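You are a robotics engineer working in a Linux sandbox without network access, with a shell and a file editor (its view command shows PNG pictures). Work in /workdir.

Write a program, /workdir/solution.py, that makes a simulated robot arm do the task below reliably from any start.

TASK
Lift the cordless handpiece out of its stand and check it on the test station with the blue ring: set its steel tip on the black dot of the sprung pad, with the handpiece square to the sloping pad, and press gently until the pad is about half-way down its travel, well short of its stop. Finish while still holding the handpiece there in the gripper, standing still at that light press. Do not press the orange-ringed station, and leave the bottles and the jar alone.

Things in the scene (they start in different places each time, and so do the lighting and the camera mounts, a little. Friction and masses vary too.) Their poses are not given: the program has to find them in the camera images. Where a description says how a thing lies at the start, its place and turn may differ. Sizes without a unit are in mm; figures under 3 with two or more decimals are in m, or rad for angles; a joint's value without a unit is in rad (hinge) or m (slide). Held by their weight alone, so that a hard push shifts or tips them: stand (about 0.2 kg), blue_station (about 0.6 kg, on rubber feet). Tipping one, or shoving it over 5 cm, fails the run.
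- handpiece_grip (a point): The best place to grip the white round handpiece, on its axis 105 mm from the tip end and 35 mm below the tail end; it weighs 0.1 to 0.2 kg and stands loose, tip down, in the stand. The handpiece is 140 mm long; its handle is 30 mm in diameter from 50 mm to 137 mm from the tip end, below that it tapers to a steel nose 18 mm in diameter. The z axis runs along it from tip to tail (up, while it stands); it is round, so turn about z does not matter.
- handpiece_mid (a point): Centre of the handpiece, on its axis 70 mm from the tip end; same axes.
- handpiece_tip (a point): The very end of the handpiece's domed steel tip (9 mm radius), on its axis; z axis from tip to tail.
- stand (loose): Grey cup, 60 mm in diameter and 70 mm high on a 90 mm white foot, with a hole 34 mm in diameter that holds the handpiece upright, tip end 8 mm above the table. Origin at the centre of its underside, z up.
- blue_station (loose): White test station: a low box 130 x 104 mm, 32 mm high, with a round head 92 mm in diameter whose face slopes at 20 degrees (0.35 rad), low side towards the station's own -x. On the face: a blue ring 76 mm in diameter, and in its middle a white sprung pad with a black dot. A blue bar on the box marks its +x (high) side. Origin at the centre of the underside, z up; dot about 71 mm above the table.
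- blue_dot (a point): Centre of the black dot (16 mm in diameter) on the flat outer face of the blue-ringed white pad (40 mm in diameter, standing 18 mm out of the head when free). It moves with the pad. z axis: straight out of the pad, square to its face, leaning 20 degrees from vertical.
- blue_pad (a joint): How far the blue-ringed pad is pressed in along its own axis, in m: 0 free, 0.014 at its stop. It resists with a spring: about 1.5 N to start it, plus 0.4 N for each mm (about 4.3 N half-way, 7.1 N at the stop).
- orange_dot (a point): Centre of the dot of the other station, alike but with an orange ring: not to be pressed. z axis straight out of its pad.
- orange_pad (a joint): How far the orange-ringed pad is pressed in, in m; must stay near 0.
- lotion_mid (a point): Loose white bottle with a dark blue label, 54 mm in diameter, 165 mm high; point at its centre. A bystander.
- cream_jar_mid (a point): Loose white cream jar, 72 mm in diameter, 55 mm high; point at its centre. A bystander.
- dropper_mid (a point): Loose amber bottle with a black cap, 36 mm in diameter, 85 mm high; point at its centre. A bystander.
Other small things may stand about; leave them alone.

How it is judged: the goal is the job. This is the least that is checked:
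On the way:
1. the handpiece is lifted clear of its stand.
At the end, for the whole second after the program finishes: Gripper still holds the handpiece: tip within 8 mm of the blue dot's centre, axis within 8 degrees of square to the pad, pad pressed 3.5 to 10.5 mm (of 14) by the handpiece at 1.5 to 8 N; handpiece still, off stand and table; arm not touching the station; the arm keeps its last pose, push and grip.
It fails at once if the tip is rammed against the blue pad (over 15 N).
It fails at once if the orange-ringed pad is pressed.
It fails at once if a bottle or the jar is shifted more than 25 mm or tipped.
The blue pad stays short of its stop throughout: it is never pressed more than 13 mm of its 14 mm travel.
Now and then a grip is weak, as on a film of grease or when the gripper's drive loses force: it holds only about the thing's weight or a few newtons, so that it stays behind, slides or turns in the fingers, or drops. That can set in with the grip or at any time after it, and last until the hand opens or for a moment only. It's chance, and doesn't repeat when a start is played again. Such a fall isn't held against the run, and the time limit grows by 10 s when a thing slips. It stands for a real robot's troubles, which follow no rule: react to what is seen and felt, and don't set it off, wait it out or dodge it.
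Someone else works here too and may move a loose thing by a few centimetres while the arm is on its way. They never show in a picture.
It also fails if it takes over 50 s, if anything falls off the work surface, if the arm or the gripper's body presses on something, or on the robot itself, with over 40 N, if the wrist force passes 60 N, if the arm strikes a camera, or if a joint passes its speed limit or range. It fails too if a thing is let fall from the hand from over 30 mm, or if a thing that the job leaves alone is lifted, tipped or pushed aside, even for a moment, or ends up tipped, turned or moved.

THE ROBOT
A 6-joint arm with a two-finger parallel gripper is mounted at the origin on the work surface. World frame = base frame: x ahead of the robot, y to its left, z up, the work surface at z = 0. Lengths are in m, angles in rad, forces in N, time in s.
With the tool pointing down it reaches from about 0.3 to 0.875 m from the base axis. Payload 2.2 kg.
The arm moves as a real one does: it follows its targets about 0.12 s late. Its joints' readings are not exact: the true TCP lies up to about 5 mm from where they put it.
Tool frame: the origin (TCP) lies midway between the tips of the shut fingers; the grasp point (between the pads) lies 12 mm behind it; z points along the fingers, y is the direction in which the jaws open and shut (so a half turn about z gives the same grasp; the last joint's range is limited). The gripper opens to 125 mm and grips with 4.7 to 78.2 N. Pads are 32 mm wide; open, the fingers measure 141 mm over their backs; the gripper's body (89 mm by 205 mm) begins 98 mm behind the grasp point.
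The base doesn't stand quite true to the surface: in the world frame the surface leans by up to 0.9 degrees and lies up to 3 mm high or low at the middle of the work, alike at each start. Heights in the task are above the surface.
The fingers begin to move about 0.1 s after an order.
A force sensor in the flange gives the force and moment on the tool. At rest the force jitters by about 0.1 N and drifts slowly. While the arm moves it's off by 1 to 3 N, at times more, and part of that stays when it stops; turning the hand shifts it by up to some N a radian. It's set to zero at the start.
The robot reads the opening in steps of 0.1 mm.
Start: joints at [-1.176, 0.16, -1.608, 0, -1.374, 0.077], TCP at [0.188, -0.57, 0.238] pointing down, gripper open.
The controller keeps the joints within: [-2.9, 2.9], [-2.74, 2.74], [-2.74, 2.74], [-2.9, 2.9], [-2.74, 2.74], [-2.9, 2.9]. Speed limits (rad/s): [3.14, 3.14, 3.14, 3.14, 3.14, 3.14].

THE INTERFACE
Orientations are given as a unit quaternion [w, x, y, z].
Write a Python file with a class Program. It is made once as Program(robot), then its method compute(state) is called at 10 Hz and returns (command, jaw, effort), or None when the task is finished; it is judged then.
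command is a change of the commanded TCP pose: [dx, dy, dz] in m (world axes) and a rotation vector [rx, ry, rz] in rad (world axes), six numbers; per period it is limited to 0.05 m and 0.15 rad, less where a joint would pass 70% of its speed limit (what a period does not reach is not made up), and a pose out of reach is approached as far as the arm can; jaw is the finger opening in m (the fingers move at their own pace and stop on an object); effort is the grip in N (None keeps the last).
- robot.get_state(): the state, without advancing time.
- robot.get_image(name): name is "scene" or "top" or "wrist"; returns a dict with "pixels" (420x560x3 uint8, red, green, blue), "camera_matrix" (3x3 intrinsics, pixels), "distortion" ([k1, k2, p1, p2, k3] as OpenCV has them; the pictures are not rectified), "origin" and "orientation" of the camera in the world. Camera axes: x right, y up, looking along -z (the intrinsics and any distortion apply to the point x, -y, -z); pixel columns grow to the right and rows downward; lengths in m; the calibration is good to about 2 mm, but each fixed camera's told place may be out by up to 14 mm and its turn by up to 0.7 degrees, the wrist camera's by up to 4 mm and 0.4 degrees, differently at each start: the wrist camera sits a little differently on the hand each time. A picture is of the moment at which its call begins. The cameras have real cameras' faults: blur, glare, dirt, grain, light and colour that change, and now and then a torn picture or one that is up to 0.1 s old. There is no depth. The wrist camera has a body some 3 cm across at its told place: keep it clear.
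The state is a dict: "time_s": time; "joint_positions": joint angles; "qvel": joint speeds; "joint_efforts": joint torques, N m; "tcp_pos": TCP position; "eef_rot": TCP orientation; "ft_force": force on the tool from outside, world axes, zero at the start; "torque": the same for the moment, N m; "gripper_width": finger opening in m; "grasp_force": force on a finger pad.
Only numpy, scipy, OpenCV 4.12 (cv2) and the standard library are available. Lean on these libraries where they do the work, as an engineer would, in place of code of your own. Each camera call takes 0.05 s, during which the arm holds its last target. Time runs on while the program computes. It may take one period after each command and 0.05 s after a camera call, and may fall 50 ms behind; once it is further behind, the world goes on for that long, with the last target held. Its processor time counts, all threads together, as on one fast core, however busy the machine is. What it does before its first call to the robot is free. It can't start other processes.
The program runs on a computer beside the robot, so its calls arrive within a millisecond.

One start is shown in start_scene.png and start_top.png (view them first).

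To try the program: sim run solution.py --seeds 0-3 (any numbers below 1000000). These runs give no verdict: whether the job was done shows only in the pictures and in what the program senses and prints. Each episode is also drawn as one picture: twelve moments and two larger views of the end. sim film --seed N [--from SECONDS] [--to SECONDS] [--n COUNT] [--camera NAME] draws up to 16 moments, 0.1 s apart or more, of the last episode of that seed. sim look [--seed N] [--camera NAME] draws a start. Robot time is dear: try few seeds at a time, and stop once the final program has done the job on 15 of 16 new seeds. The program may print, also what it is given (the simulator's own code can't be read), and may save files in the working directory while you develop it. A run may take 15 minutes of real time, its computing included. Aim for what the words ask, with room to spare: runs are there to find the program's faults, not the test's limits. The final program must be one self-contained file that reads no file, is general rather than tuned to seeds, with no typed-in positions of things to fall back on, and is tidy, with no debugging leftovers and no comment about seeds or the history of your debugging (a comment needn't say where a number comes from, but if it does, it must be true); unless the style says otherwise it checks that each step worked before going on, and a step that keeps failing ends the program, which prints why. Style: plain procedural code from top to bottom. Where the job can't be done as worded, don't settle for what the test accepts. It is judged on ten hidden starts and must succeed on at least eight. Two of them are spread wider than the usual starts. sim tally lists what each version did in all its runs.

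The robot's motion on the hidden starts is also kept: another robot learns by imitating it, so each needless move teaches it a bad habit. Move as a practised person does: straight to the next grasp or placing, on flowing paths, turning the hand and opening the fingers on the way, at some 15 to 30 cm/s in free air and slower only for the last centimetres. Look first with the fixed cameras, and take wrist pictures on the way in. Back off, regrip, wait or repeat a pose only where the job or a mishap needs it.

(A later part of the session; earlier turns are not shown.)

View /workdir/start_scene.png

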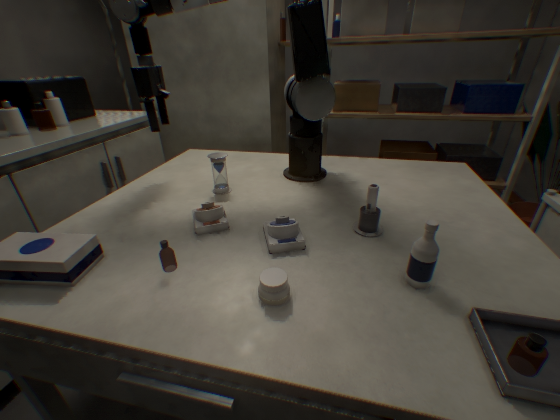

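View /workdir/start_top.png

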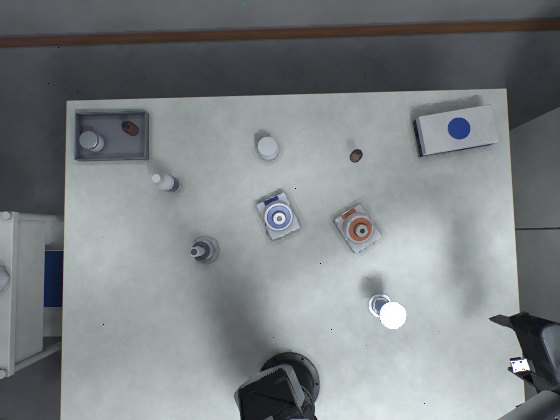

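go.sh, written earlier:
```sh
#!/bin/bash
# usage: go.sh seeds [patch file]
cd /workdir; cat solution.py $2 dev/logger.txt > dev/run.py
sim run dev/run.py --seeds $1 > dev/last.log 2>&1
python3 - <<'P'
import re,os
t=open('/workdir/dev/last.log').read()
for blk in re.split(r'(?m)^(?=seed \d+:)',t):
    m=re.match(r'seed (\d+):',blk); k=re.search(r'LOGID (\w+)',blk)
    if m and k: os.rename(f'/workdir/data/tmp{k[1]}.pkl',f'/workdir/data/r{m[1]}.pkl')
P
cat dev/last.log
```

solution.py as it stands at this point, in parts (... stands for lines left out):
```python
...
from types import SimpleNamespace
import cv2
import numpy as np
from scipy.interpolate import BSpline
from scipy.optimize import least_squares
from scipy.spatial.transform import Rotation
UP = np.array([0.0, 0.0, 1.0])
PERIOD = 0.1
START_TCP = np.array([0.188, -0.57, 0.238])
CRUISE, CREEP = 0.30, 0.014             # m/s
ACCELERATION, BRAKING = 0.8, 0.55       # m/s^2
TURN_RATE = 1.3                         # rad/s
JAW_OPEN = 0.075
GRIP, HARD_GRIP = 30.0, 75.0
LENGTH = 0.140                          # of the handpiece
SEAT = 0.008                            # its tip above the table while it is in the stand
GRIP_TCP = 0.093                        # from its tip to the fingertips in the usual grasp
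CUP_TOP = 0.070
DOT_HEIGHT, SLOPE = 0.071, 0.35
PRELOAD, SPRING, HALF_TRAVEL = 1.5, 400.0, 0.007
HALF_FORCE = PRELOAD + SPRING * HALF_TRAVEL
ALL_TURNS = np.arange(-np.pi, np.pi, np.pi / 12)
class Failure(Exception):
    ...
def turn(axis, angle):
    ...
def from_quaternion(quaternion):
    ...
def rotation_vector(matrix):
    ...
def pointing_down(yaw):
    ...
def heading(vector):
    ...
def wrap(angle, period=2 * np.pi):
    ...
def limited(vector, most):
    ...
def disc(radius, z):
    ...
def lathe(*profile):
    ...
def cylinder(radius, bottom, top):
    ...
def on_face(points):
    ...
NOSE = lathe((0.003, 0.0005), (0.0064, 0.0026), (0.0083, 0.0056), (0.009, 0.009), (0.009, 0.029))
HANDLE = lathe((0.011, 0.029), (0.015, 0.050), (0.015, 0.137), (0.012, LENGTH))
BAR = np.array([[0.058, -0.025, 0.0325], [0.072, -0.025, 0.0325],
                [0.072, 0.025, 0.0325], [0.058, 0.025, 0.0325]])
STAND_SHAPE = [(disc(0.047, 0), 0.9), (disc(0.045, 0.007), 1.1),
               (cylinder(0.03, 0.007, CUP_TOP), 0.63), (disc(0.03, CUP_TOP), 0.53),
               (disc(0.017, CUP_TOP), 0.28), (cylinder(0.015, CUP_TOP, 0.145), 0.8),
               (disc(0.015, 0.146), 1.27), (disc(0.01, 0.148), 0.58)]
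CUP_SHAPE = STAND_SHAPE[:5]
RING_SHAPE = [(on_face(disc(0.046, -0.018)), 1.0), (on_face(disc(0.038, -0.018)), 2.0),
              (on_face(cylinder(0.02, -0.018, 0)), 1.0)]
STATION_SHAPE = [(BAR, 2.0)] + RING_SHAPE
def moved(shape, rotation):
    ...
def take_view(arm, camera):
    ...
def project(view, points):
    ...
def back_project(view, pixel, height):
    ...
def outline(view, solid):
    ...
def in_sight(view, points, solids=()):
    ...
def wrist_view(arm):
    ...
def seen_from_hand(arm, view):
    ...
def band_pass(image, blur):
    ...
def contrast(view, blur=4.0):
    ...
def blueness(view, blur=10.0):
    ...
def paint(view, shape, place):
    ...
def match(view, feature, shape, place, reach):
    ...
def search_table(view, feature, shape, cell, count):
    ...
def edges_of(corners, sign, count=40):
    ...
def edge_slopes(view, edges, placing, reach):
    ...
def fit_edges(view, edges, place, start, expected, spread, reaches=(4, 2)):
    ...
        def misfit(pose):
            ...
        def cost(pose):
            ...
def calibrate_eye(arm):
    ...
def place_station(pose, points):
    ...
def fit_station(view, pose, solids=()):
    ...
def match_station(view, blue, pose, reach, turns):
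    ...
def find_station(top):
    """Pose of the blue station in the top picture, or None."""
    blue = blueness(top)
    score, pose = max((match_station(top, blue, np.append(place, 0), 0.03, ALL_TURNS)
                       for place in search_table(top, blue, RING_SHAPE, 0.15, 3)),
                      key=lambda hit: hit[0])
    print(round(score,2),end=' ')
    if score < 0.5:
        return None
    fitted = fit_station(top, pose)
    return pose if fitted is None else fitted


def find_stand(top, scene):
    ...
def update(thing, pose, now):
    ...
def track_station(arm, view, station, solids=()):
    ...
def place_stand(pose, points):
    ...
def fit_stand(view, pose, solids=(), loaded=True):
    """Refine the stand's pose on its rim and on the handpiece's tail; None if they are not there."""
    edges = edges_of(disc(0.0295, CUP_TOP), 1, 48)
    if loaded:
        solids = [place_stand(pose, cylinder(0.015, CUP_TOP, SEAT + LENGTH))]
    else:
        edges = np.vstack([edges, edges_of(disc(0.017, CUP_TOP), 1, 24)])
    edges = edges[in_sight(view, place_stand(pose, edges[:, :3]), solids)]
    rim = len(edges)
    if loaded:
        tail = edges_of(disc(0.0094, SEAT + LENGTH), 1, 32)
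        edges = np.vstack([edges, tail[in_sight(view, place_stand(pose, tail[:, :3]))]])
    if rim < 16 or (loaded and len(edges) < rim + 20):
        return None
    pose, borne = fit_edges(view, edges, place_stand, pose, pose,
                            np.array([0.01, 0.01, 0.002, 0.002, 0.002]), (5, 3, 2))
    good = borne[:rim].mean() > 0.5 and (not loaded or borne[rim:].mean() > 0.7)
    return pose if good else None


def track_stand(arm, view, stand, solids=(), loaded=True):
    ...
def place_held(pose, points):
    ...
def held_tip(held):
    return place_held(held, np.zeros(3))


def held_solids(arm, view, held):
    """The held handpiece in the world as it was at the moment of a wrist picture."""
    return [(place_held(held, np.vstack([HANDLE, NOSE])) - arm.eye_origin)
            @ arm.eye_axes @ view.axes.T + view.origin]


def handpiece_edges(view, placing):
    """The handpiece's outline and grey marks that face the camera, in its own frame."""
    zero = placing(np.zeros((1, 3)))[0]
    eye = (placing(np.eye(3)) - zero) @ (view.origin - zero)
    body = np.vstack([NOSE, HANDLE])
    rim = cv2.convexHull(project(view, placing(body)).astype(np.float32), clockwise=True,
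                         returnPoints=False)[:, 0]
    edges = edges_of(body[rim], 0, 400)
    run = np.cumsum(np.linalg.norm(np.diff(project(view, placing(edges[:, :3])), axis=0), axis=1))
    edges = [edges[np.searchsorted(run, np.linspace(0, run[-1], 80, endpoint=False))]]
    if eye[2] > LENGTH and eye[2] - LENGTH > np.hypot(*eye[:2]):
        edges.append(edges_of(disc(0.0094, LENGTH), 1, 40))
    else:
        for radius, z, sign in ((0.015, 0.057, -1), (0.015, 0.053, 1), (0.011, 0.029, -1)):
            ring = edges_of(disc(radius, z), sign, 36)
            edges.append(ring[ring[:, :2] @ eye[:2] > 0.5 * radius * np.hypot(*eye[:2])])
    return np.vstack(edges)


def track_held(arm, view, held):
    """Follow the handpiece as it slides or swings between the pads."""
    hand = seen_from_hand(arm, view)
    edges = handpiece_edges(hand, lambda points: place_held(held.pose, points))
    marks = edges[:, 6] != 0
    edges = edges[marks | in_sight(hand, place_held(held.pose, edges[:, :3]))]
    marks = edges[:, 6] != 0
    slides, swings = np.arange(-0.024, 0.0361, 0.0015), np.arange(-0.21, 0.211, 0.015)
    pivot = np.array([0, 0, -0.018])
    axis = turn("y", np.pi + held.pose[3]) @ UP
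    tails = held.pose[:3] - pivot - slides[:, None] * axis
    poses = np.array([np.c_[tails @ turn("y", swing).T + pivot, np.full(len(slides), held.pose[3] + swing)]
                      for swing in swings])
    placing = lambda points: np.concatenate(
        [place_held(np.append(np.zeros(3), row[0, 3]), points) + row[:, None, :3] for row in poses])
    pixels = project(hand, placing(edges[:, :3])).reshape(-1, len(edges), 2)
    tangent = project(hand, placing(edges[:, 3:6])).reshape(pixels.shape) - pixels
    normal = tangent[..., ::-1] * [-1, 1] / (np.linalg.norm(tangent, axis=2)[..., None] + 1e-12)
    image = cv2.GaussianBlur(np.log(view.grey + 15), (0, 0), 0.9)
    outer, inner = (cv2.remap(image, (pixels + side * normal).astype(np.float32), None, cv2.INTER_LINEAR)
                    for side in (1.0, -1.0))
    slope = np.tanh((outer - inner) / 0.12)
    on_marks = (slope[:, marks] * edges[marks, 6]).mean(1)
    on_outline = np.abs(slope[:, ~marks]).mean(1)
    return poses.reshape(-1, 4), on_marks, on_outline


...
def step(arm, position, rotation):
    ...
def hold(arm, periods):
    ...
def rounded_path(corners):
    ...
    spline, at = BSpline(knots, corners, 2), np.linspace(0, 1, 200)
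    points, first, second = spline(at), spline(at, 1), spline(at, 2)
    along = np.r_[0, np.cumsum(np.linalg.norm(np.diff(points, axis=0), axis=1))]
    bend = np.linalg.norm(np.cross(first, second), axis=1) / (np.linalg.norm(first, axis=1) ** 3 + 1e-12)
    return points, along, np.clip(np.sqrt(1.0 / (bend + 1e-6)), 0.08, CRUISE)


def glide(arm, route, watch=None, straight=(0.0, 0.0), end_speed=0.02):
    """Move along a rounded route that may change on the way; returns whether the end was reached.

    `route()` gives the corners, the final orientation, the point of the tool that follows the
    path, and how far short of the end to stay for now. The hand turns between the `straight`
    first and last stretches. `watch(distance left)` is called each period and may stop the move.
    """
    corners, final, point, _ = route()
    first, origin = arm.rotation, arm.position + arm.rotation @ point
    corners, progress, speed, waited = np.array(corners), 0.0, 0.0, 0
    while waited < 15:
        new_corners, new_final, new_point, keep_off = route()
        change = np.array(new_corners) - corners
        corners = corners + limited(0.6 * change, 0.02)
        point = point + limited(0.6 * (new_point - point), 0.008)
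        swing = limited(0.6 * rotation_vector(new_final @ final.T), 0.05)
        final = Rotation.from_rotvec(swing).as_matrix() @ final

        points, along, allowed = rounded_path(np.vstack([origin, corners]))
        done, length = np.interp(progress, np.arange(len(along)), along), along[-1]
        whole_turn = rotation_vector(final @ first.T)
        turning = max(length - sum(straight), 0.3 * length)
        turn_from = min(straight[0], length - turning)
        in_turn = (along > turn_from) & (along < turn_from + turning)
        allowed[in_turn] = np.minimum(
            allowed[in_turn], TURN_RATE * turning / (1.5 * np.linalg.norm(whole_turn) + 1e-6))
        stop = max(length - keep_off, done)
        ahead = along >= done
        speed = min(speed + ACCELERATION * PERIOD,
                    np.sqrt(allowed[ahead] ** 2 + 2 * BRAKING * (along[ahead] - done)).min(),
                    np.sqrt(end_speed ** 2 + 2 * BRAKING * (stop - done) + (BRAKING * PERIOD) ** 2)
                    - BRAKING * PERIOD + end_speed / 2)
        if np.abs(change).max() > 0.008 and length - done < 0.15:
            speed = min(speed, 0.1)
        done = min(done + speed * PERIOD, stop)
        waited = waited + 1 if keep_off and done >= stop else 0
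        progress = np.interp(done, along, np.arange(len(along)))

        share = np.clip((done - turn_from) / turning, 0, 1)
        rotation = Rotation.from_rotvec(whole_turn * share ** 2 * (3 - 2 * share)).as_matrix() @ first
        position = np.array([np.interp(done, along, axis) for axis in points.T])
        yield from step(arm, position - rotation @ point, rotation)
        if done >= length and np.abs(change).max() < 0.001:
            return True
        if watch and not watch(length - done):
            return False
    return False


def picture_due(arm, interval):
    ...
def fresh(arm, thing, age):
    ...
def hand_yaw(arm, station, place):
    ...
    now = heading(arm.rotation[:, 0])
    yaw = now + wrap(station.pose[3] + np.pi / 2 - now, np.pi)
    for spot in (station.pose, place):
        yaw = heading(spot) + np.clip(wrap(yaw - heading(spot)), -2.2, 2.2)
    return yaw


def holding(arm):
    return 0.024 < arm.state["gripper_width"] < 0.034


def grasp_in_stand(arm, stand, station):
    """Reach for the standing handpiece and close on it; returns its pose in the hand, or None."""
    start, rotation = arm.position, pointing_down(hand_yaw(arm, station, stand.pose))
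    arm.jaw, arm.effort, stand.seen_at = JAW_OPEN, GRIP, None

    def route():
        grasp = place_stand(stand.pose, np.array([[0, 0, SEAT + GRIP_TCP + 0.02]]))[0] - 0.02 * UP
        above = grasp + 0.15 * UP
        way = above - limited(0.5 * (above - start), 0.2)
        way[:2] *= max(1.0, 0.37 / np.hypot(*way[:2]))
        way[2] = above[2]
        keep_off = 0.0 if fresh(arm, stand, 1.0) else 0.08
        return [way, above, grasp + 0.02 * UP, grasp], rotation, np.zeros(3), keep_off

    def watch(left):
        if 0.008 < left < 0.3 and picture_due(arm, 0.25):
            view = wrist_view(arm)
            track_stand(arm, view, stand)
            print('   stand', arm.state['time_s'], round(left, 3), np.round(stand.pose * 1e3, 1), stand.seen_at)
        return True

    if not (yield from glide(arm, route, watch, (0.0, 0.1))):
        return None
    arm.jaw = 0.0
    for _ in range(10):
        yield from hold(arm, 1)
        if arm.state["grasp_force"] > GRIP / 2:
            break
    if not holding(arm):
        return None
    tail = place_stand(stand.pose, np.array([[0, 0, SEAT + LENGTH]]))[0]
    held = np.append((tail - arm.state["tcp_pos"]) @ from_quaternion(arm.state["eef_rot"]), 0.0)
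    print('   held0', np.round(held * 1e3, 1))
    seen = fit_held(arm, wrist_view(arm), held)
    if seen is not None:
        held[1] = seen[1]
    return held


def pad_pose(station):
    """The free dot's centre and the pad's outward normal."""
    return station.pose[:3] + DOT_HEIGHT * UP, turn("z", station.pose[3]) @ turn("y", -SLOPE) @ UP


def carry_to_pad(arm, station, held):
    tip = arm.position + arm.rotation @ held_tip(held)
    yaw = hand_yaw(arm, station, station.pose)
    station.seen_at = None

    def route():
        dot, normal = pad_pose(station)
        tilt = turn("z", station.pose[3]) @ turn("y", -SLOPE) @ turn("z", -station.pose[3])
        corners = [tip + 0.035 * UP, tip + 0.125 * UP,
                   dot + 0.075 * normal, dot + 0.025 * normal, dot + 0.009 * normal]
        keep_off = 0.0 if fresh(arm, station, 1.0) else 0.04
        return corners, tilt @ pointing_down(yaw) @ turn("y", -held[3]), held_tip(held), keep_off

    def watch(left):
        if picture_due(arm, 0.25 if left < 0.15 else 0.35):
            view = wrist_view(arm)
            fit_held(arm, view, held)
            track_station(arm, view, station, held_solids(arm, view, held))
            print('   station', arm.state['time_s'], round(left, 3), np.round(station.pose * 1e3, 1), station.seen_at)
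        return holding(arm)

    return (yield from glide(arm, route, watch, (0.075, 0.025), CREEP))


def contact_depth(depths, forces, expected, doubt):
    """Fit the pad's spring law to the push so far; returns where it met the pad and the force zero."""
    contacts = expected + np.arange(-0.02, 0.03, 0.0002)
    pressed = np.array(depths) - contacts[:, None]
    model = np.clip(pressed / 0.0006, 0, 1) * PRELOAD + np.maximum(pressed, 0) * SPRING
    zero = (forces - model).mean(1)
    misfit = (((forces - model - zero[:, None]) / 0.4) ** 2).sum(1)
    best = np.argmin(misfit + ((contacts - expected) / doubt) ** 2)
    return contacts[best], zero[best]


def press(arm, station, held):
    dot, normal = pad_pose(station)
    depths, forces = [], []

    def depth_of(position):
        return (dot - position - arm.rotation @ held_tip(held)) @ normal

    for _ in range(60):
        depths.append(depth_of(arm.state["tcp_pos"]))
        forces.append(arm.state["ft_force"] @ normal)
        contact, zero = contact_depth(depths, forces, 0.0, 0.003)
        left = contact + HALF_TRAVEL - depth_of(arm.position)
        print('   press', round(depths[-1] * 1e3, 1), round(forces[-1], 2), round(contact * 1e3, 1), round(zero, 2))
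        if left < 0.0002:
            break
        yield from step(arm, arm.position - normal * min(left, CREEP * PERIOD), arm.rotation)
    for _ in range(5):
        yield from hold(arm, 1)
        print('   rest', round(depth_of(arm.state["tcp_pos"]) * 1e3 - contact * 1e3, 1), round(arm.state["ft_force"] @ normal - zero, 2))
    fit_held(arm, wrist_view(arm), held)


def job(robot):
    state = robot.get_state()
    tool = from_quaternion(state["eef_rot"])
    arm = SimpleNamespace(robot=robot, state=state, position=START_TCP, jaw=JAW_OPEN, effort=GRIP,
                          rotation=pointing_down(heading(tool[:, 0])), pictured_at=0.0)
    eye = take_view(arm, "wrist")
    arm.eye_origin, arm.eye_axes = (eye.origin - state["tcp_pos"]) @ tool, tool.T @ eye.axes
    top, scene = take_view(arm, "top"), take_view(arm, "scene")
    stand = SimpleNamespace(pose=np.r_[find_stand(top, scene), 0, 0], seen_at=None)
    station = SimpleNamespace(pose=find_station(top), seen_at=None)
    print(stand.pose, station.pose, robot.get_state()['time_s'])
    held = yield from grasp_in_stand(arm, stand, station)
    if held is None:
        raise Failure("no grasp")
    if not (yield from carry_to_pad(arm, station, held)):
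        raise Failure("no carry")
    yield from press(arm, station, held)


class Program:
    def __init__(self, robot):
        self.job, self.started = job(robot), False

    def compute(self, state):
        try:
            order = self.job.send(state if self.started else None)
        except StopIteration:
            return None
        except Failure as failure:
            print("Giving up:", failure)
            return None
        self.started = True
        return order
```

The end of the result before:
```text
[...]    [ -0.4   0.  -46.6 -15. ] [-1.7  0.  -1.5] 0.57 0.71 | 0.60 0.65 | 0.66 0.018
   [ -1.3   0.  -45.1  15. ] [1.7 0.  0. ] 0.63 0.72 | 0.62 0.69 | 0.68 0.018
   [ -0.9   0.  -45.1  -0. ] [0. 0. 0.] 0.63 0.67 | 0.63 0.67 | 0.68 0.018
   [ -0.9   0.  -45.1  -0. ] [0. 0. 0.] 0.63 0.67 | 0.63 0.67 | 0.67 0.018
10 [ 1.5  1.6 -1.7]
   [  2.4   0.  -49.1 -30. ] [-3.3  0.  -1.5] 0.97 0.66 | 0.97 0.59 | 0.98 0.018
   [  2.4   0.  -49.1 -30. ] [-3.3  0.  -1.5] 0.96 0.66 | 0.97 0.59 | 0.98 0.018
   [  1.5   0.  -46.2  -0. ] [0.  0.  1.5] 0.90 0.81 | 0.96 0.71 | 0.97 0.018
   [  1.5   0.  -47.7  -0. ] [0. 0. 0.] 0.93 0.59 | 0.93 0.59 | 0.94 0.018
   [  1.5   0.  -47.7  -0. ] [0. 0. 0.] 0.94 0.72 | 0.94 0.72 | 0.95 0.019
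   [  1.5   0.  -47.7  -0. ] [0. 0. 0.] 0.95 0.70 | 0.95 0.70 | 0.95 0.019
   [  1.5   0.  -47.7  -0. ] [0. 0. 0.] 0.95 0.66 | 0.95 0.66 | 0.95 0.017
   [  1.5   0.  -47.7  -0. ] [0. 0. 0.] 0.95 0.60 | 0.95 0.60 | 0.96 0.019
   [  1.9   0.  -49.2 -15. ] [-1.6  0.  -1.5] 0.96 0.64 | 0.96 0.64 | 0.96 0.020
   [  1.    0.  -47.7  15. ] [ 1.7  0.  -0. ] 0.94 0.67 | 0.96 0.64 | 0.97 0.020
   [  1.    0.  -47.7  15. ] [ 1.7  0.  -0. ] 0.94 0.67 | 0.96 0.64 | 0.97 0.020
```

```bash
cd /workdir; python3 - <<'E'
s=open('solution.py').read()
def rep(a,b,new):
    global s
    i=s.index(a); j=s.index(b,i); s=s[:i]+new+s[j:]
s=s.replace("    print(round(score,2),end=' ')\n","")
s=s.replace("disc(0.0295, CUP_TOP)","disc(0.0294, CUP_TOP)").replace("disc(0.0094,","disc(0.0093,")
s=s.replace('''    return poses.reshape(-1, 4), on_marks, on_outline
''','''    support = on_marks + on_outline
    poses, best = poses.reshape(-1, 4), support.argmax()
    near = (np.abs(poses - held.pose) < [0.0012, 1, 0.002, 0.02]).all(1)
    if on_marks[best] > 0.35 and support[best] > support[near].max() + 0.25:
        held.pose, held.slips, held.sure = poses[best], held.slips + 1, False
        print('   SLIP', arm.state['time_s'], np.round(held.pose * 1e3, 1))
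    elif on_marks[best] > 0.35 and not held.sure:
        held.pose = held.pose + 0.3 * (poses[best] - held.pose)
''')
s=s.replace("place_held(held, np.zeros(3))","place_held(held.pose, np.zeros(3))").replace("(place_held(held, np.vstack","(place_held(held.pose, np.vstack")
rep("def holding(arm):","class Program",'''def holding(arm):
    return 0.024 < arm.state["gripper_width"] < 0.034


def tip_position(arm, held):
    return arm.position + arm.rotation @ held_tip(held)


def close_fingers(arm):
    arm.jaw = 0.0
    for _ in range(10):
        yield from hold(arm, 1)
        if arm.state["grasp_force"] > GRIP / 2 or arm.state["gripper_width"] < 0.02:
            break
    return holding(arm)


def open_fingers(arm):
    arm.jaw, arm.effort = JAW_OPEN, GRIP
    for _ in range(8):
        if arm.state["gripper_width"] > 0.05:
            break
        yield from hold(arm, 1)


def grasp_in_stand(arm, stand, station, upright):
    """Reach for the standing handpiece and close on it; returns how it is held, or None."""
    start, rotation = arm.position, pointing_down(hand_yaw(arm, station, stand.pose))
    straddling = np.linalg.norm(start[:2] - stand.pose[:2]) < 0.02
    stand.seen_at = None

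    def route():
        grasp = place_stand(stand.pose, np.array([[0, 0, SEAT + GRIP_TCP + 0.02]]))[0] - 0.02 * UP
        keep_off = 0.0 if fresh(arm, stand, 1.0) else 0.08
        if straddling:
            return [np.append(grasp[:2], (start[2] + grasp[2]) / 2), grasp], rotation, np.zeros(3), keep_off
        above = grasp + 0.15 * UP
        way = above - limited(0.5 * (above - start), 0.2)
        way[:2] *= max(1.0, 0.37 / np.hypot(*way[:2]))
        way[2] = above[2]
        return [way, above, grasp + 0.02 * UP, grasp], rotation, np.zeros(3), keep_off

    def watch(left):
        if left < 0.22 and picture_due(arm, 0.25):
            track_stand(arm, wrist_view(arm), stand)
            print('   stand', round(arm.state['time_s'], 2), round(left, 3), np.round(stand.pose * 1e3, 1).tolist(), stand.seen_at)
        return True

    if not (yield from glide(arm, route, watch, (0.0, 0.1))) or not (yield from close_fingers(arm)):
        return None
    tool = from_quaternion(arm.state["eef_rot"])
    tail, mouth = place_stand(stand.pose, np.outer([SEAT + LENGTH, CUP_TOP], UP))
    tail, mouth = (tail - arm.state["tcp_pos"]) @ tool, (mouth - arm.state["tcp_pos"]) @ tool
    swing = 0.0 if upright else np.arctan2(mouth[0] - tail[0], mouth[2] - tail[2])
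    held = SimpleNamespace(pose=np.array([tail[0], 0, tail[2], swing]), slips=0, sure=upright)
    track_held(arm, wrist_view(arm), held)
    return None if held.slips else held


def pad_pose(station):
    """The free dot's centre and the pad's outward normal."""
    return station.pose[:3] + DOT_HEIGHT * UP, turn("z", station.pose[3]) @ turn("y", -SLOPE) @ UP


def off_dot(arm, station, held):
    """How far the handpiece's axis passes from the dot."""
    dot, normal = pad_pose(station)
    return np.linalg.norm(np.cross(tip_position(arm, held) - dot, normal))


def watch_pad(arm, station, held):
    """One wrist picture of the handpiece and the station; squeezes harder after a slip."""
    view = wrist_view(arm)
    track_held(arm, view, held)
    track_station(arm, view, station, held_solids(arm, view, held))
    if held.slips:
        arm.effort = HARD_GRIP
    print('   station', round(arm.state['time_s'], 2), np.round(station.pose * 1e3, 1).tolist(), station.seen_at, np.round(held.pose * 1e3, 1).tolist(), round(off_dot(arm, station, held) * 1e3, 1))


def carry_to_pad(arm, station, held, lift):
    """Rise through the `lift` corners, and come down square to the pad until just short of it."""
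    yaw = hand_yaw(arm, station, station.pose)
    rise = np.linalg.norm(lift[-1] - tip_position(arm, held))
    height = min(0.075, rise + 0.01)

    def route():
        dot, normal = pad_pose(station)
        tilt = turn("z", station.pose[3]) @ turn("y", -SLOPE) @ turn("z", -station.pose[3])
        gap = 0.009 if held.sure else 0.015
        corners = lift + [dot + distance * normal for distance in (height, gap + 0.012, gap)]
        keep_off = 0.0 if fresh(arm, station, 1.0) else 0.04
        return corners, tilt @ pointing_down(yaw) @ turn("y", -held.pose[3]), held_tip(held), keep_off

    def watch(left):
        before = station.pose[:3]
        if picture_due(arm, 0.25 if left < 0.15 else 0.35):
            watch_pad(arm, station, held)
        return holding(arm) and not (left < 0.015 and np.linalg.norm(station.pose[:3] - before) > 0.006)

    return (yield from glide(arm, route, watch, (0.6 * rise, 0.025), CREEP))


def contact_depth(depths, forces, doubt):
    """Fit the pad's spring law to the push so far; returns where it met the pad and the force zero."""
    contacts = np.arange(-0.02, 0.03, 0.0002)
    pressed = np.array(depths) - contacts[:, None]
    model = np.clip(pressed / 0.0006, 0, 1) * PRELOAD + np.maximum(pressed, 0) * SPRING
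    zero = (forces - model).mean(1)
    misfit = (((forces - model - zero[:, None]) / 0.4) ** 2).sum(1)
    best = np.argmin(misfit + (contacts / doubt) ** 2)
    return contacts[best], zero[best]


def press(arm, station, held):
    """Press the pad half-way; returns "done", "astray" (off the dot) or "weak" (the grip gives)."""
    dot, normal = pad_pose(station)
    touch, slips = dot - arm.rotation @ held_tip(held), held.slips
    depths, forces, left = [], [], HALF_TRAVEL

    def on_course():
        return holding(arm) and off_dot(arm, station, held) < 0.004

    while left > CREEP * PERIOD:
        depths.append((touch - arm.state["tcp_pos"]) @ normal)
        forces.append(arm.state["ft_force"] @ normal)
        contact, zero = contact_depth(depths, forces, 0.003 if held.sure else 0.006)
        left = contact + HALF_TRAVEL + 0.0007 - (touch - arm.position) @ normal
        print('   press', round(depths[-1] * 1e3, 1), round(forces[-1], 2), round(contact * 1e3, 1), round(zero, 2))
        if np.mean(forces[-2:]) - zero > HALF_FORCE + 1.0:
            break
        if picture_due(arm, 0.35):
            watch_pad(arm, station, held)
        if not on_course() or depths[-1] > 0.02:
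            return "astray"
        yield from step(arm, arm.position - normal * np.clip(left, 0, CREEP * PERIOD), arm.rotation)

    for _ in range(3):
        yield from hold(arm, 2)
        watch_pad(arm, station, held)
        readings = []
        for _ in range(3):
            yield from hold(arm, 1)
            readings.append(arm.state["ft_force"] @ normal - zero)
        if not on_course() or not fresh(arm, station, 1.0):
            return "astray"
        force = np.mean(readings)
        depth = (force - PRELOAD) / SPRING
        if held.slips == slips and force > HALF_FORCE - 1.2:
            depth = (depth + (touch - arm.state["tcp_pos"]) @ normal - contact) / 2
        print('   rest', np.round(readings, 2), round(((touch - arm.state["tcp_pos"]) @ normal - contact) * 1e3, 1))
        if abs(depth - HALF_TRAVEL) < 0.0015 and np.ptp(readings) < 1.0:
            print(f"Holding the pad pressed about {depth * 1000:.1f} mm at {force:.1f} N.")
            return "done"
        if depth < HALF_TRAVEL:
            arm.effort = HARD_GRIP
        for _ in range(3):
            push = np.clip(HALF_TRAVEL - depth, -0.004, 0.004) / 3
            yield from step(arm, arm.position - normal * push, arm.rotation)
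    return "weak"


def check_on_pad(arm, station, held):
    """Carry the handpiece to the pad and press; returns "done", "weak" or "lost"."""
    tip = tip_position(arm, held)
    lift, station.seen_at = [tip + 0.035 * UP, tip + 0.125 * UP], None
    for _ in range(4):
        arrived = yield from carry_to_pad(arm, station, held, lift)
        outcome = (yield from press(arm, station, held)) if arrived else "astray"
        if not holding(arm):
            return "lost"
        if outcome != "astray":
            return outcome
        print("The tip is not over the dot; lining up again.")
        dot, normal = pad_pose(station)
        tip = tip_position(arm, held)
        lift = [tip + max(0.03 - (tip - dot) @ normal, 0.025) * normal]
    raise Failure("the tip could not be lined up with the blue dot")


def put_back(arm, stand, station, held):
    """Lower the handpiece into its stand; returns whether it went in."""
    tip, normal = tip_position(arm, held), pad_pose(station)[1]
    yaw = hand_yaw(arm, station, stand.pose)
    stand.seen_at, forces = None, []

    def route():
        depth = max(SEAT + 0.002, CUP_TOP + 0.012 - held_tip(held)[2])
        corners = [tip + 0.02 * normal, tip + 0.075 * normal] + [
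            stand.pose[:3] + z * UP for z in (0.14, 0.06, depth)]
        keep_off = 0.0 if fresh(arm, stand, 2.0) else 0.1
        return corners, pointing_down(yaw) @ turn("y", -held.pose[3]), held_tip(held), keep_off

    def watch(left):
        if left > 0.05 and picture_due(arm, 0.25):
            view = wrist_view(arm)
            track_held(arm, view, held)
            track_stand(arm, view, stand, held_solids(arm, view, held), loaded=False)
            print('   cup', round(arm.state['time_s'], 2), round(left, 3), np.round(stand.pose * 1e3, 1).tolist(), stand.seen_at)
        forces.append(arm.state["ft_force"][2])
        return holding(arm) and forces[-1] - np.median(forces) < 6.0

    yield from glide(arm, route, watch, (0.02, 0.09), slow_from=0.08)
    yield from hold(arm, 2)
    return tip_position(arm, held)[2] < 0.035


def look_around(arm):
    """The stand and the blue station, from the fixed cameras."""
    for _ in range(5):
        top, scene = take_view(arm, "top"), take_view(arm, "scene")
        stand, station = find_stand(top, scene), find_station(top)
        if stand is not None and station is not None:
            return (SimpleNamespace(pose=np.r_[stand, 0, 0], seen_at=None),
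                    SimpleNamespace(pose=station, seen_at=None))
    raise Failure("the cameras do not show the " + ("stand" if stand is None else "blue station"))


def job(robot):
    state = robot.get_state()
    rotation = pointing_down(heading(from_quaternion(state["eef_rot"])[:, 0]))
    arm = SimpleNamespace(robot=robot, state=state, position=START_TCP, rotation=rotation,
                          jaw=JAW_OPEN, effort=GRIP, pictured_at=0.0)
    calibrate_eye(arm)
    stand, station = look_around(arm)
    for attempt in range(5):
        held = yield from grasp_in_stand(arm, stand, station, upright=attempt == 0)
        outcome = "missed" if held is None else (yield from check_on_pad(arm, station, held))
        if outcome == "done":
            return
        print("Outcome", outcome, arm.state['time_s'])
        if outcome == "weak" and not (yield from put_back(arm, stand, station, held)) and holding(arm):
            raise Failure("the handpiece would not go back into its stand")
        yield from open_fingers(arm)
    raise Failure("no grip on the handpiece held")


''')
s=s.replace("straight=(0.0, 0.0), end_speed=0.02):","straight=(0.0, 0.0), end_speed=0.02, slow_from=0.0):")
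s=s.replace("        stop = max(length - keep_off, done)\n","        allowed[along > length - slow_from] = 0.05\n        stop = max(length - keep_off, done)\n")
open('solution.py','w').write(s)
E
dev/go.sh 8,11-17 | grep -v -e 'None' -e drawn -e ' press ' | cut -c1-200
```

```text
seed 8: ran (13.06 s, 0.11 s of it while the program computed)
  peaks (forces smoothed over 0.04 s; joint_speed as a share of its limit): {'wrist_N': 4.36, 'joint_speed': 0.34}; upsets: ['blue_station was moved 16 mm at 8.5 s']
  printed:
       stand 3.31 0.151 [496.9, 300.2, -1.1, -0.5, -0.2] 3.3083
       stand 3.56 0.101 [497.4, 300.7, -1.4, -0.4, -0.2] 3.5583
       stand 3.81 0.052 [497.5, 300.6, -0.8, -0.3, 0.1] 3.8083
       stand 4.06 0.016 [497.6, 300.5, -0.4, -0.3, 0.2] 4.0583
       stand 4.31 0.001 [497.5, 300.4, -0.3, -0.2, 0.2] 4.3083
       station 7.46 [591.5, -313.5, 1.2, -125.3] 7.4583 [0.4, 0.0, -45.9, 0.0] 128.7
       station 7.71 [591.4, -312.9, 0.2, -126.6] 7.7083 [0.4, 0.0, -45.9, 0.0] 71.7
       station 7.96 [591.1, -312.0, -0.9, -128.7] 7.9583 [0.4, 0.0, -45.9, 0.0] 19.0
       station 8.21 [590.5, -311.1, -1.0, -124.4] 8.2083 [0.4, 0.0, -45.9, 0.0] 1.2
       station 8.46 [590.2, -310.7, -0.7, -120.6] 8.4583 [0.4, 0.0, -45.9, 0.0] 0.7
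       station 8.81 [598.7, -297.3, -0.5, -118.3] 8.8083 [0.4, 0.0, -45.9, 0.0] 15.8
    The tip is not over the dot; lining up again.
       station 9.06 [598.6, -297.3, -0.1, -115.6] 9.0583 [0.4, 0.0, -45.9, 0.0] 11.8
       station 9.31 [598.7, -297.3, -0.2, -117.1] 9.3083 [0.4, 0.0, -45.9, 0.0] 0.1
       station 9.56 [598.8, -297.4, -0.3, -115.2] 9.5583 [0.4, 0.0, -45.9, 0.0] 0.1
       station 9.91 [598.8, -297.4, -0.2, -114.8] 9.9083 [0.4, 0.0, -45.9, 0.0] 0.1
       station 10.26 [598.8, -297.4, -0.2, -115.4] 10.2583 [0.4, 0.0, -45.9, 0.0] 0.1
       station 10.61 [598.8, -297.4, -0.0, -112.9] 10.6083 [0.4, 0.0, -45.9, 0.0] 0.2
       station 10.96 [598.9, -297.4, -0.4, -115.6] 10.9583 [0.4, 0.0, -45.9, 0.0] 0.1
       station 11.31 [599.0, -297.4, -0.3, -117.4] 11.3083 [0.4, 0.0, -45.9, 0.0] 0.2
       rest [3.46 3.32 3.3 ] 7.0
    Holding the pad pressed about 5.8 mm at 3.4 N.
    LOGID 66a53a01
seed 11: ran (11.11 s, 0.16 s of it while the program computed)
  peaks (forces smoothed over 0.04 s; joint_speed as a share of its limit): {'wrist_N': 4.34, 'joint_speed': 0.38}
  printed:
       stand 2.86 0.149 [465.1, 134.5, -1.3, -0.1, -0.1] 2.8583
       stand 3.11 0.121 [465.6, 134.8, -1.5, -0.2, 0.0] 3.1083
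       stand 3.36 0.072 [466.0, 134.7, -1.4, -0.2, 0.2] 3.3583
       stand 3.61 0.029 [466.1, 134.5, -1.1, -0.0, 0.3] 3.6083
       stand 3.86 0.005 [466.2, 134.3, -0.9, 0.0, 0.4] 3.8583
       station 6.41 [469.5, -324.1, 0.8, -357.0] 6.4083 [0.2, 0.0, -46.0, 0.0] 142.2
       station 6.66 [469.3, -323.4, -0.1, -362.0] 6.6583 [0.2, 0.0, -46.0, 0.0] 83.0
       station 6.91 [468.6, -322.4, -1.1, -362.9] 6.9083 [0.2, 0.0, -46.0, 0.0] 26.9
       station 7.16 [467.8, -321.4, -1.2, -359.8] 7.1583 [0.2, 0.0, -46.0, 0.0] 1.5
       station 7.41 [467.2, -320.8, -0.6, -361.3] 7.4083 [0.2, 0.0, -46.0, 0.0] 0.9
       station 7.76 [467.2, -320.4, -0.9, -360.6] 7.7583 [0.2, 0.0, -46.0, 0.0] 0.5
       station 8.11 [467.2, -320.4, -0.7, -359.7] 8.1083 [0.2, 0.0, -46.0, 0.0] 0.5
       station 8.46 [467.1, -320.3, -0.4, -359.6] 8.4583 [0.2, 0.0, -46.0, 0.0] 0.6
       station 8.81 [466.9, -320.3, -0.2, -359.1] 8.8083 [0.2, 0.0, -46.0, 0.0] 0.5
       station 9.36 [466.9, -320.3, -0.2, -359.1] 9.3583 [0.2, 0.0, -46.0, 0.0] 0.6
       rest [4.26 4.29 4.27] 7.0
    Holding the pad pressed about 7.0 mm at 4.3 N.
    LOGID 142f1603
seed 12: ran (9.71 s, 0.11 s of it while the program computed)
  peaks (forces smoothed over 0.04 s; joint_speed as a share of its limit): {'wrist_N': 6.2, 'joint_speed': 0.41}
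  printed:
       stand 2.11 0.14 [638.6, -312.9, -1.3, -0.4, 0.2] 2.1083
       stand 2.36 0.112 [638.8, -313.1, -1.1, -0.4, 0.4] 2.3583
       stand 2.61 0.062 [638.7, -313.3, -0.5, -0.3, 0.3] 2.6083
       stand 2.86 0.023 [638.5, -313.4, 0.3, -0.3, 0.3] 2.8583
       stand 3.11 0.003 [638.3, -313.5, 0.5, -0.3, 0.3] 3.1083
       station 4.51 [462.6, -98.7, 2.8, -366.6] 4.5083 [-0.1, 0.0, -46.0, 0.0] 245.2
       station 4.86 [462.2, -97.4, 2.8, -365.0] 4.8583 [-0.1, 0.0, -46.0, 0.0] 167.9
       station 5.21 [461.8, -93.2, -4.4, -373.5] 5.2083 [-0.1, 0.0, -46.0, 0.0] 87.2
       station 5.46 [462.7, -92.8, -6.3, -372.3] 5.4583 [-0.1, 0.0, -46.0, 0.0] 29.4
       station 5.71 [462.7, -92.7, -4.0, -374.6] 5.7083 [-0.1, 0.0, -46.0, 0.0] 0.7
       station 5.96 [462.3, -92.7, -1.9, -374.3] 5.9583 [-0.1, 0.0, -46.0, 0.0] 0.5
       station 6.21 [461.7, -92.6, -0.5, -371.5] 6.2083 [-0.1, 0.0, -46.0, 0.0] 0.2
       station 6.56 [461.5, -92.6, -0.1, -370.2] 6.5583 [-0.1, 0.0, -46.0, 0.0] 0.1
       station 6.91 [461.4, -92.6, -0.0, -369.3] 6.9083 [-0.1, 0.0, -46.0, 0.0] 0.2
       station 7.26 [461.1, -92.5, 0.6, -371.4] 7.2583 [-0.1, 0.0, -46.0, 0.0] 0.2
       station 7.61 [460.9, -92.5, 0.9, -372.3] 7.6083 [-0.1, 0.0, -46.0, 0.0] 0.3
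       station 7.96 [460.8, -92.4, 1.1, -372.4] 7.9583 [-0.1, 0.0, -46.0, 0.0] 0.3
       rest [3.76 3.68 3.85] 7.0
    Holding the pad pressed about 6.3 mm at 3.8 N.
    LOGID a832da18
seed 13: ran (9.69 s, 0.14 s of it while the program computed)
  peaks (forces smoothed over 0.04 s; joint_speed as a share of its limit): {'wrist_N': 6.73, 'joint_speed': 0.41}; upsets: ['blue_station was moved 32 mm at 4.8 s']
  printed:
       stand 1.79 0.202 [585.2, -298.2, -1.8, 0.3, 0.3] 1.7917
       stand 2.04 0.142 [586.1, -298.2, -2.0, 0.4, 0.4] 2.0417
       stand 2.29 0.094 [587.0, -298.2, -1.9, 0.4, 0.3] 2.2917
       stand 2.54 0.044 [587.4, -298.4, -1.1, 0.4, 0.4] 2.5417
       stand 2.79 0.013 [587.6, -298.3, -0.6, 0.4, 0.5] 2.7917
       station 4.29 [427.6, -78.5, 3.6, -487.8] 4.2917 [-0.6, 0.0, -46.1, 0.0] 239.7
       station 4.64 [427.2, -77.0, 2.7, -495.7] 4.6417 [-0.6, 0.0, -46.1, 0.0] 161.7
       station 4.99 [409.8, -100.3, -2.9, -489.8] 4.9917 [-0.6, 0.0, -46.1, 0.0] 73.6
       station 5.24 [409.9, -100.4, -1.4, -487.1] 5.2417 [-0.6, 0.0, -46.1, 0.0] 53.1
       station 5.49 [410.1, -100.2, -1.2, -486.8] 5.4917 [-0.6, 0.0, -46.1, 0.0] 14.8
       station 5.74 [410.3, -99.9, -0.9, -488.4] 5.7417 [-0.6, 0.0, -46.1, 0.0] 0.4
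       station 5.99 [410.2, -99.7, -0.3, -487.1] 5.9917 [-0.6, 0.0, -46.1, 0.0] 0.2
       station 6.34 [410.3, -99.5, -0.3, -483.0] 6.3417 [-0.6, 0.0, -46.1, 0.0] 0.2
       station 6.69 [410.2, -99.5, -0.1, -482.5] 6.6917 [-0.6, 0.0, -46.1, 0.0] 0.2
       station 7.04 [410.1, -99.4, 0.1, -484.3] 7.0417 [-0.6, 0.0, -46.1, 0.0] 0.3
       station 7.39 [410.2, -99.3, -0.1, -484.9] 7.3917 [-0.6, 0.0, -46.1, 0.0] 0.3
       station 7.94 [410.1, -99.3, 0.1, -483.0] 7.9417 [-0.6, 0.0, -46.1, 0.0] 0.3
       rest [4.07 4.36 4.15] 7.0
    Holding the pad pressed about 6.9 mm at 4.2 N.
    LOGID 07db6b84
seed 14: ran (10.67 s, 0.22 s of it while the program computed)
  peaks (forces smoothed over 0.04 s; joint_speed as a share of its limit): {'wrist_N': 5.47, 'joint_speed': 0.37}
  printed:
       stand 2.82 0.146 [507.1, 62.8, -0.9, -0.6, 0.3] 2.8167
       stand 3.07 0.118 [507.5, 62.8, -0.9, -0.6, 0.5] 3.0667
       stand 3.32 0.068 [507.7, 62.7, -0.6, -0.6, 0.4] 3.3167
       stand 3.57 0.026 [507.5, 62.7, -0.2, -0.5, 0.5] 3.5667
       stand 3.82 0.004 [507.3, 62.8, -0.2, -0.6, 0.5] 3.8167
       station 5.92 [443.4, -298.3, 4.3, 223.8] 5.9167 [-0.1, 0.0, -45.8, 0.0] 160.2
       station 6.17 [442.7, -298.3, 2.6, 223.8] 6.1667 [-0.1, 0.0, -45.8, 0.0] 95.1
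       station 6.42 [441.9, -297.6, 0.9, 223.8] 6.4167 [-0.1, 0.0, -45.8, 0.0] 35.7
       station 6.67 [441.3, -296.6, -0.0, 223.9] 6.6667 [-0.1, 0.0, -45.8, 0.0] 1.3
       station 6.92 [440.7, -296.0, -0.2, 226.1] 6.9167 [-0.1, 0.0, -45.8, 0.0] 1.1
       station 7.17 [440.3, -295.8, 0.0, 228.9] 7.1667 [-0.1, 0.0, -45.8, 0.0] 0.6
       station 7.52 [440.1, -295.7, 0.1, 231.3] 7.5167 [-0.1, 0.0, -45.8, 0.0] 0.4
       station 7.87 [440.1, -295.6, -0.1, 230.4] 7.8667 [-0.1, 0.0, -45.8, 0.0] 0.5
       station 8.22 [440.2, -295.6, -0.3, 233.9] 8.2167 [-0.1, 0.0, -45.8, 0.0] 0.5
       station 8.57 [440.1, -295.6, -0.2, 230.6] 8.5667 [-0.1, 0.0, -45.8, 0.0] 0.5
       station 8.92 [440.0, -295.5, -0.1, 229.2] 8.9167 [-0.1, 0.0, -45.8, 0.0] 0.6
       rest [3.7  3.76 3.95] 7.0
    Holding the pad pressed about 6.4 mm at 3.8 N.
    LOGID b54bac80
seed 15: ran (10.92 s, 0.12 s of it while the program computed)
  peaks (forces smoothed over 0.04 s; joint_speed as a share of its limit): {'wrist_N': 4.86, 'joint_speed': 0.35}
  printed:
       stand 2.77 0.198 [470.9, 178.7, 0.0, -0.3, 0.9] 2.775
       stand 3.02 0.138 [471.9, 180.0, -1.0, -0.5, 0.6] 3.025
       stand 3.27 0.091 [472.6, 180.6, -0.8, -0.6, 0.2] 3.275
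       stand 3.52 0.041 [472.7, 180.6, -0.5, -0.5, 0.1] 3.525
       stand 3.77 0.011 [472.5, 180.4, -0.4, -0.6, 0.1] 3.775
       station 6.33 [548.8, -227.8, -0.5, -147.8] 6.325 [0.4, 0.0, -46.0, 0.0] 101.3
       station 6.58 [547.7, -227.0, -0.1, -145.7] 6.575 [0.4, 0.0, -46.0, 0.0] 37.6
       station 6.83 [546.5, -226.0, 0.0, -140.6] 6.825 [0.4, 0.0, -46.0, 0.0] 1.2
       station 7.08 [545.6, -225.4, 0.5, -139.6] 7.075 [0.4, 0.0, -46.0, 0.0] 1.1
       station 7.33 [545.1, -225.3, 0.7, -139.8] 7.325 [0.4, 0.0, -46.0, 0.0] 0.6
       station 7.67 [544.9, -225.2, 0.6, -136.5] 7.675 [0.4, 0.0, -46.0, 0.0] 0.4
       station 8.03 [544.7, -225.2, 0.9, -137.7] 8.025 [0.4, 0.0, -46.0, 0.0] 0.5
       station 8.38 [544.6, -225.2, 0.9, -135.7] 8.375 [0.4, 0.0, -46.0, 0.0] 0.6
       station 8.72 [544.5, -225.2, 1.1, -137.2] 8.725 [0.4, 0.0, -46.0, 0.0] 0.6
       station 9.18 [544.6, -225.2, 1.0, -136.8] 9.175 [0.4, 0.0, -46.0, 0.0] 0.6
       rest [3.9  4.1  4.32] 7.0
    Holding the pad pressed about 6.8 mm at 4.1 N.
    LOGID fe78acb9
seed 16: ran (8.62 s, 0.17 s of it while the program computed)
  peaks (forces smoothed over 0.04 s; joint_speed as a share of its limit): {'wrist_N': 3.92, 'joint_speed': 0.22}; upsets: ['blue_station was moved 20 mm at 2.4 s']
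  printed:
       stand 1.87 0.136 [376.8, -177.8, -0.7, -0.0, -0.4] 1.8667
       stand 2.12 0.108 [377.2, -177.8, -0.5, -0.0, -0.2] 2.1167
       stand 2.37 0.058 [377.6, -177.9, -0.1, -0.0, -0.1] 2.3667
       stand 2.62 0.02 [377.8, -177.9, 0.2, -0.0, -0.0] 2.6167
       stand 2.87 0.002 [377.9, -178.0, 0.1, -0.1, -0.0] 2.8667
       station 4.27 [581.9, -97.1, -2.9, 362.2] 4.2667 [-0.0, 0.0, -46.1, 0.0] 148.5
       station 4.52 [582.8, -96.9, -4.3, 361.2] 4.5167 [-0.0, 0.0, -46.1, 0.0] 84.4
       station 4.77 [583.0, -97.6, -4.3, 363.0] 4.7667 [-0.0, 0.0, -46.1, 0.0] 26.2
       station 5.02 [582.6, -98.6, -3.3, 366.7] 5.0167 [-0.0, 0.0, -46.1, 0.0] 1.0
       station 5.27 [582.0, -99.4, -1.9, 364.4] 5.2667 [-0.0, 0.0, -46.1, 0.0] 0.7
       station 5.62 [581.7, -99.8, -1.1, 365.3] 5.6167 [-0.0, 0.0, -46.1, 0.0] 0.4
       station 5.97 [581.6, -99.9, -0.9, 367.5] 5.9667 [-0.0, 0.0, -46.1, 0.0] 0.4
       station 6.32 [581.6, -100.0, -0.6, 368.3] 6.3167 [-0.0, 0.0, -46.1, 0.0] 0.5
       station 6.87 [581.5, -100.0, -0.4, 367.7] 6.8667 [-0.0, 0.0, -46.1, 0.0] 0.6
       rest [3.94 3.82 4.08] 7.0
    Holding the pad pressed about 6.5 mm at 3.9 N.
    LOGID d245ff33
seed 17: ran (11.85 s, 0.15 s of it while the program computed)
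  peaks (forces smoothed over 0.04 s; joint_speed as a share of its limit): {'wrist_N': 5.51, 'joint_speed': 0.3}
  printed:
       stand 3.35 0.148 [606.2, 236.6, -0.9, 0.1, 0.5] 3.35
       stand 3.6 0.12 [606.6, 236.7, -0.6, 0.0, 0.5] 3.6
       stand 3.85 0.072 [606.8, 236.8, -0.1, 0.0, 0.4] 3.85
       stand 4.1 0.029 [606.9, 236.8, 0.1, 0.0, 0.4] 4.1
       stand 4.35 0.005 [606.9, 236.7, 0.2, 0.0, 0.4] 4.35
       station 7.15 [495.8, -220.7, 1.3, 116.6] 7.15 [0.1, 0.0, -46.0, 0.0] 115.0
       station 7.4 [495.7, -220.0, 0.9, 116.6] 7.4 [0.1, 0.0, -46.0, 0.0] 78.4
       station 7.65 [495.3, -219.5, 0.5, 115.2] 7.65 [0.1, 0.0, -46.0, 0.0] 26.0
       station 7.9 [494.8, -218.9, 0.1, 118.8] 7.9 [0.1, 0.0, -46.0, 0.0] 0.8
       station 8.15 [494.5, -218.5, 0.1, 125.0] 8.15 [0.1, 0.0, -46.0, 0.0] 0.6
       station 8.5 [494.5, -218.2, -0.0, 122.6] 8.5 [0.1, 0.0, -46.0, 0.0] 0.4
       station 8.85 [494.6, -218.1, -0.4, 125.3] 8.85 [0.1, 0.0, -46.0, 0.0] 0.5
       station 9.2 [494.5, -218.0, -0.2, 126.3] 9.2 [0.1, 0.0, -46.0, 0.0] 0.6
       station 9.55 [494.5, -218.0, -0.2, 123.6] 9.55 [0.1, 0.0, -46.0, 0.0] 0.6
       station 10.1 [494.5, -217.9, -0.1, 122.3] 10.1 [0.1, 0.0, -46.0, 0.0] 0.7
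       rest [4.85 5.23 4.78] 7.0
    Holding the pad pressed about 7.8 mm at 5.0 N.
    LOGID 39dc4f1b
8 run
```

View /workdir/pics/film_45_8.png

```bash
cd /workdir; grep drawn dev/last.log | head -2; awk '/^seed 8:/,/LOGID/' dev/last.log | grep press | tail -14;  awk '/^seed 17:/,/LOGID/' dev/last.log | grep press
```

```text
The path /workdir/pics/film_45_8.png does not exist. Please provide a valid path.
```

```text
seed 8 drawn, picture: /workdir/pics/film_59_8.png
seed 11 drawn, picture: /workdir/pics/film_59_11.png
       press -10.2 -2.6 -0.0 -2.64
       press -10.5 -2.51 -0.0 -2.51
       press -9.8 -1.39 -0.0 -1.95
       press -8.3 -2.34 -0.0 -2.08
       press -6.9 -2.32 -0.0 -2.14
       press -5.8 -2.22 -0.0 -2.15
       press -4.4 -2.08 -0.0 -2.14
       press -2.7 -2.41 -0.0 -2.18
       press -1.7 -2.22 -0.0 -2.19
       press -0.2 -0.72 -0.8 -2.2
       press 1.3 -0.29 -0.8 -2.24
       press 2.4 -0.12 -0.8 -2.31
       press 3.9 1.04 -0.8 -2.31
    Holding the pad pressed about 5.8 mm at 3.4 N.
       press -14.2 -2.84 -0.0 -2.84
       press -10.4 -2.02 -0.0 -2.43
       press -8.5 -1.15 -0.0 -2.0
       press -7.4 -1.66 -0.0 -1.92
       press -5.8 -1.96 -0.0 -1.93
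       press -3.9 -2.08 -0.0 -1.95
       press -2.9 -1.73 -0.0 -1.92
       press -1.4 -1.75 -0.0 -1.9
       press 0.4 -1.78 0.4 -1.89
       press 1.2 -0.21 0.6 -1.89
       press 2.6 0.28 0.6 -1.9
       press 4.3 0.65 0.6 -1.94
       press 5.4 1.07 0.6 -1.97
    Holding the pad pressed about 7.8 mm at 5.0 N.
```

View /workdir/pics/film_59_8.png

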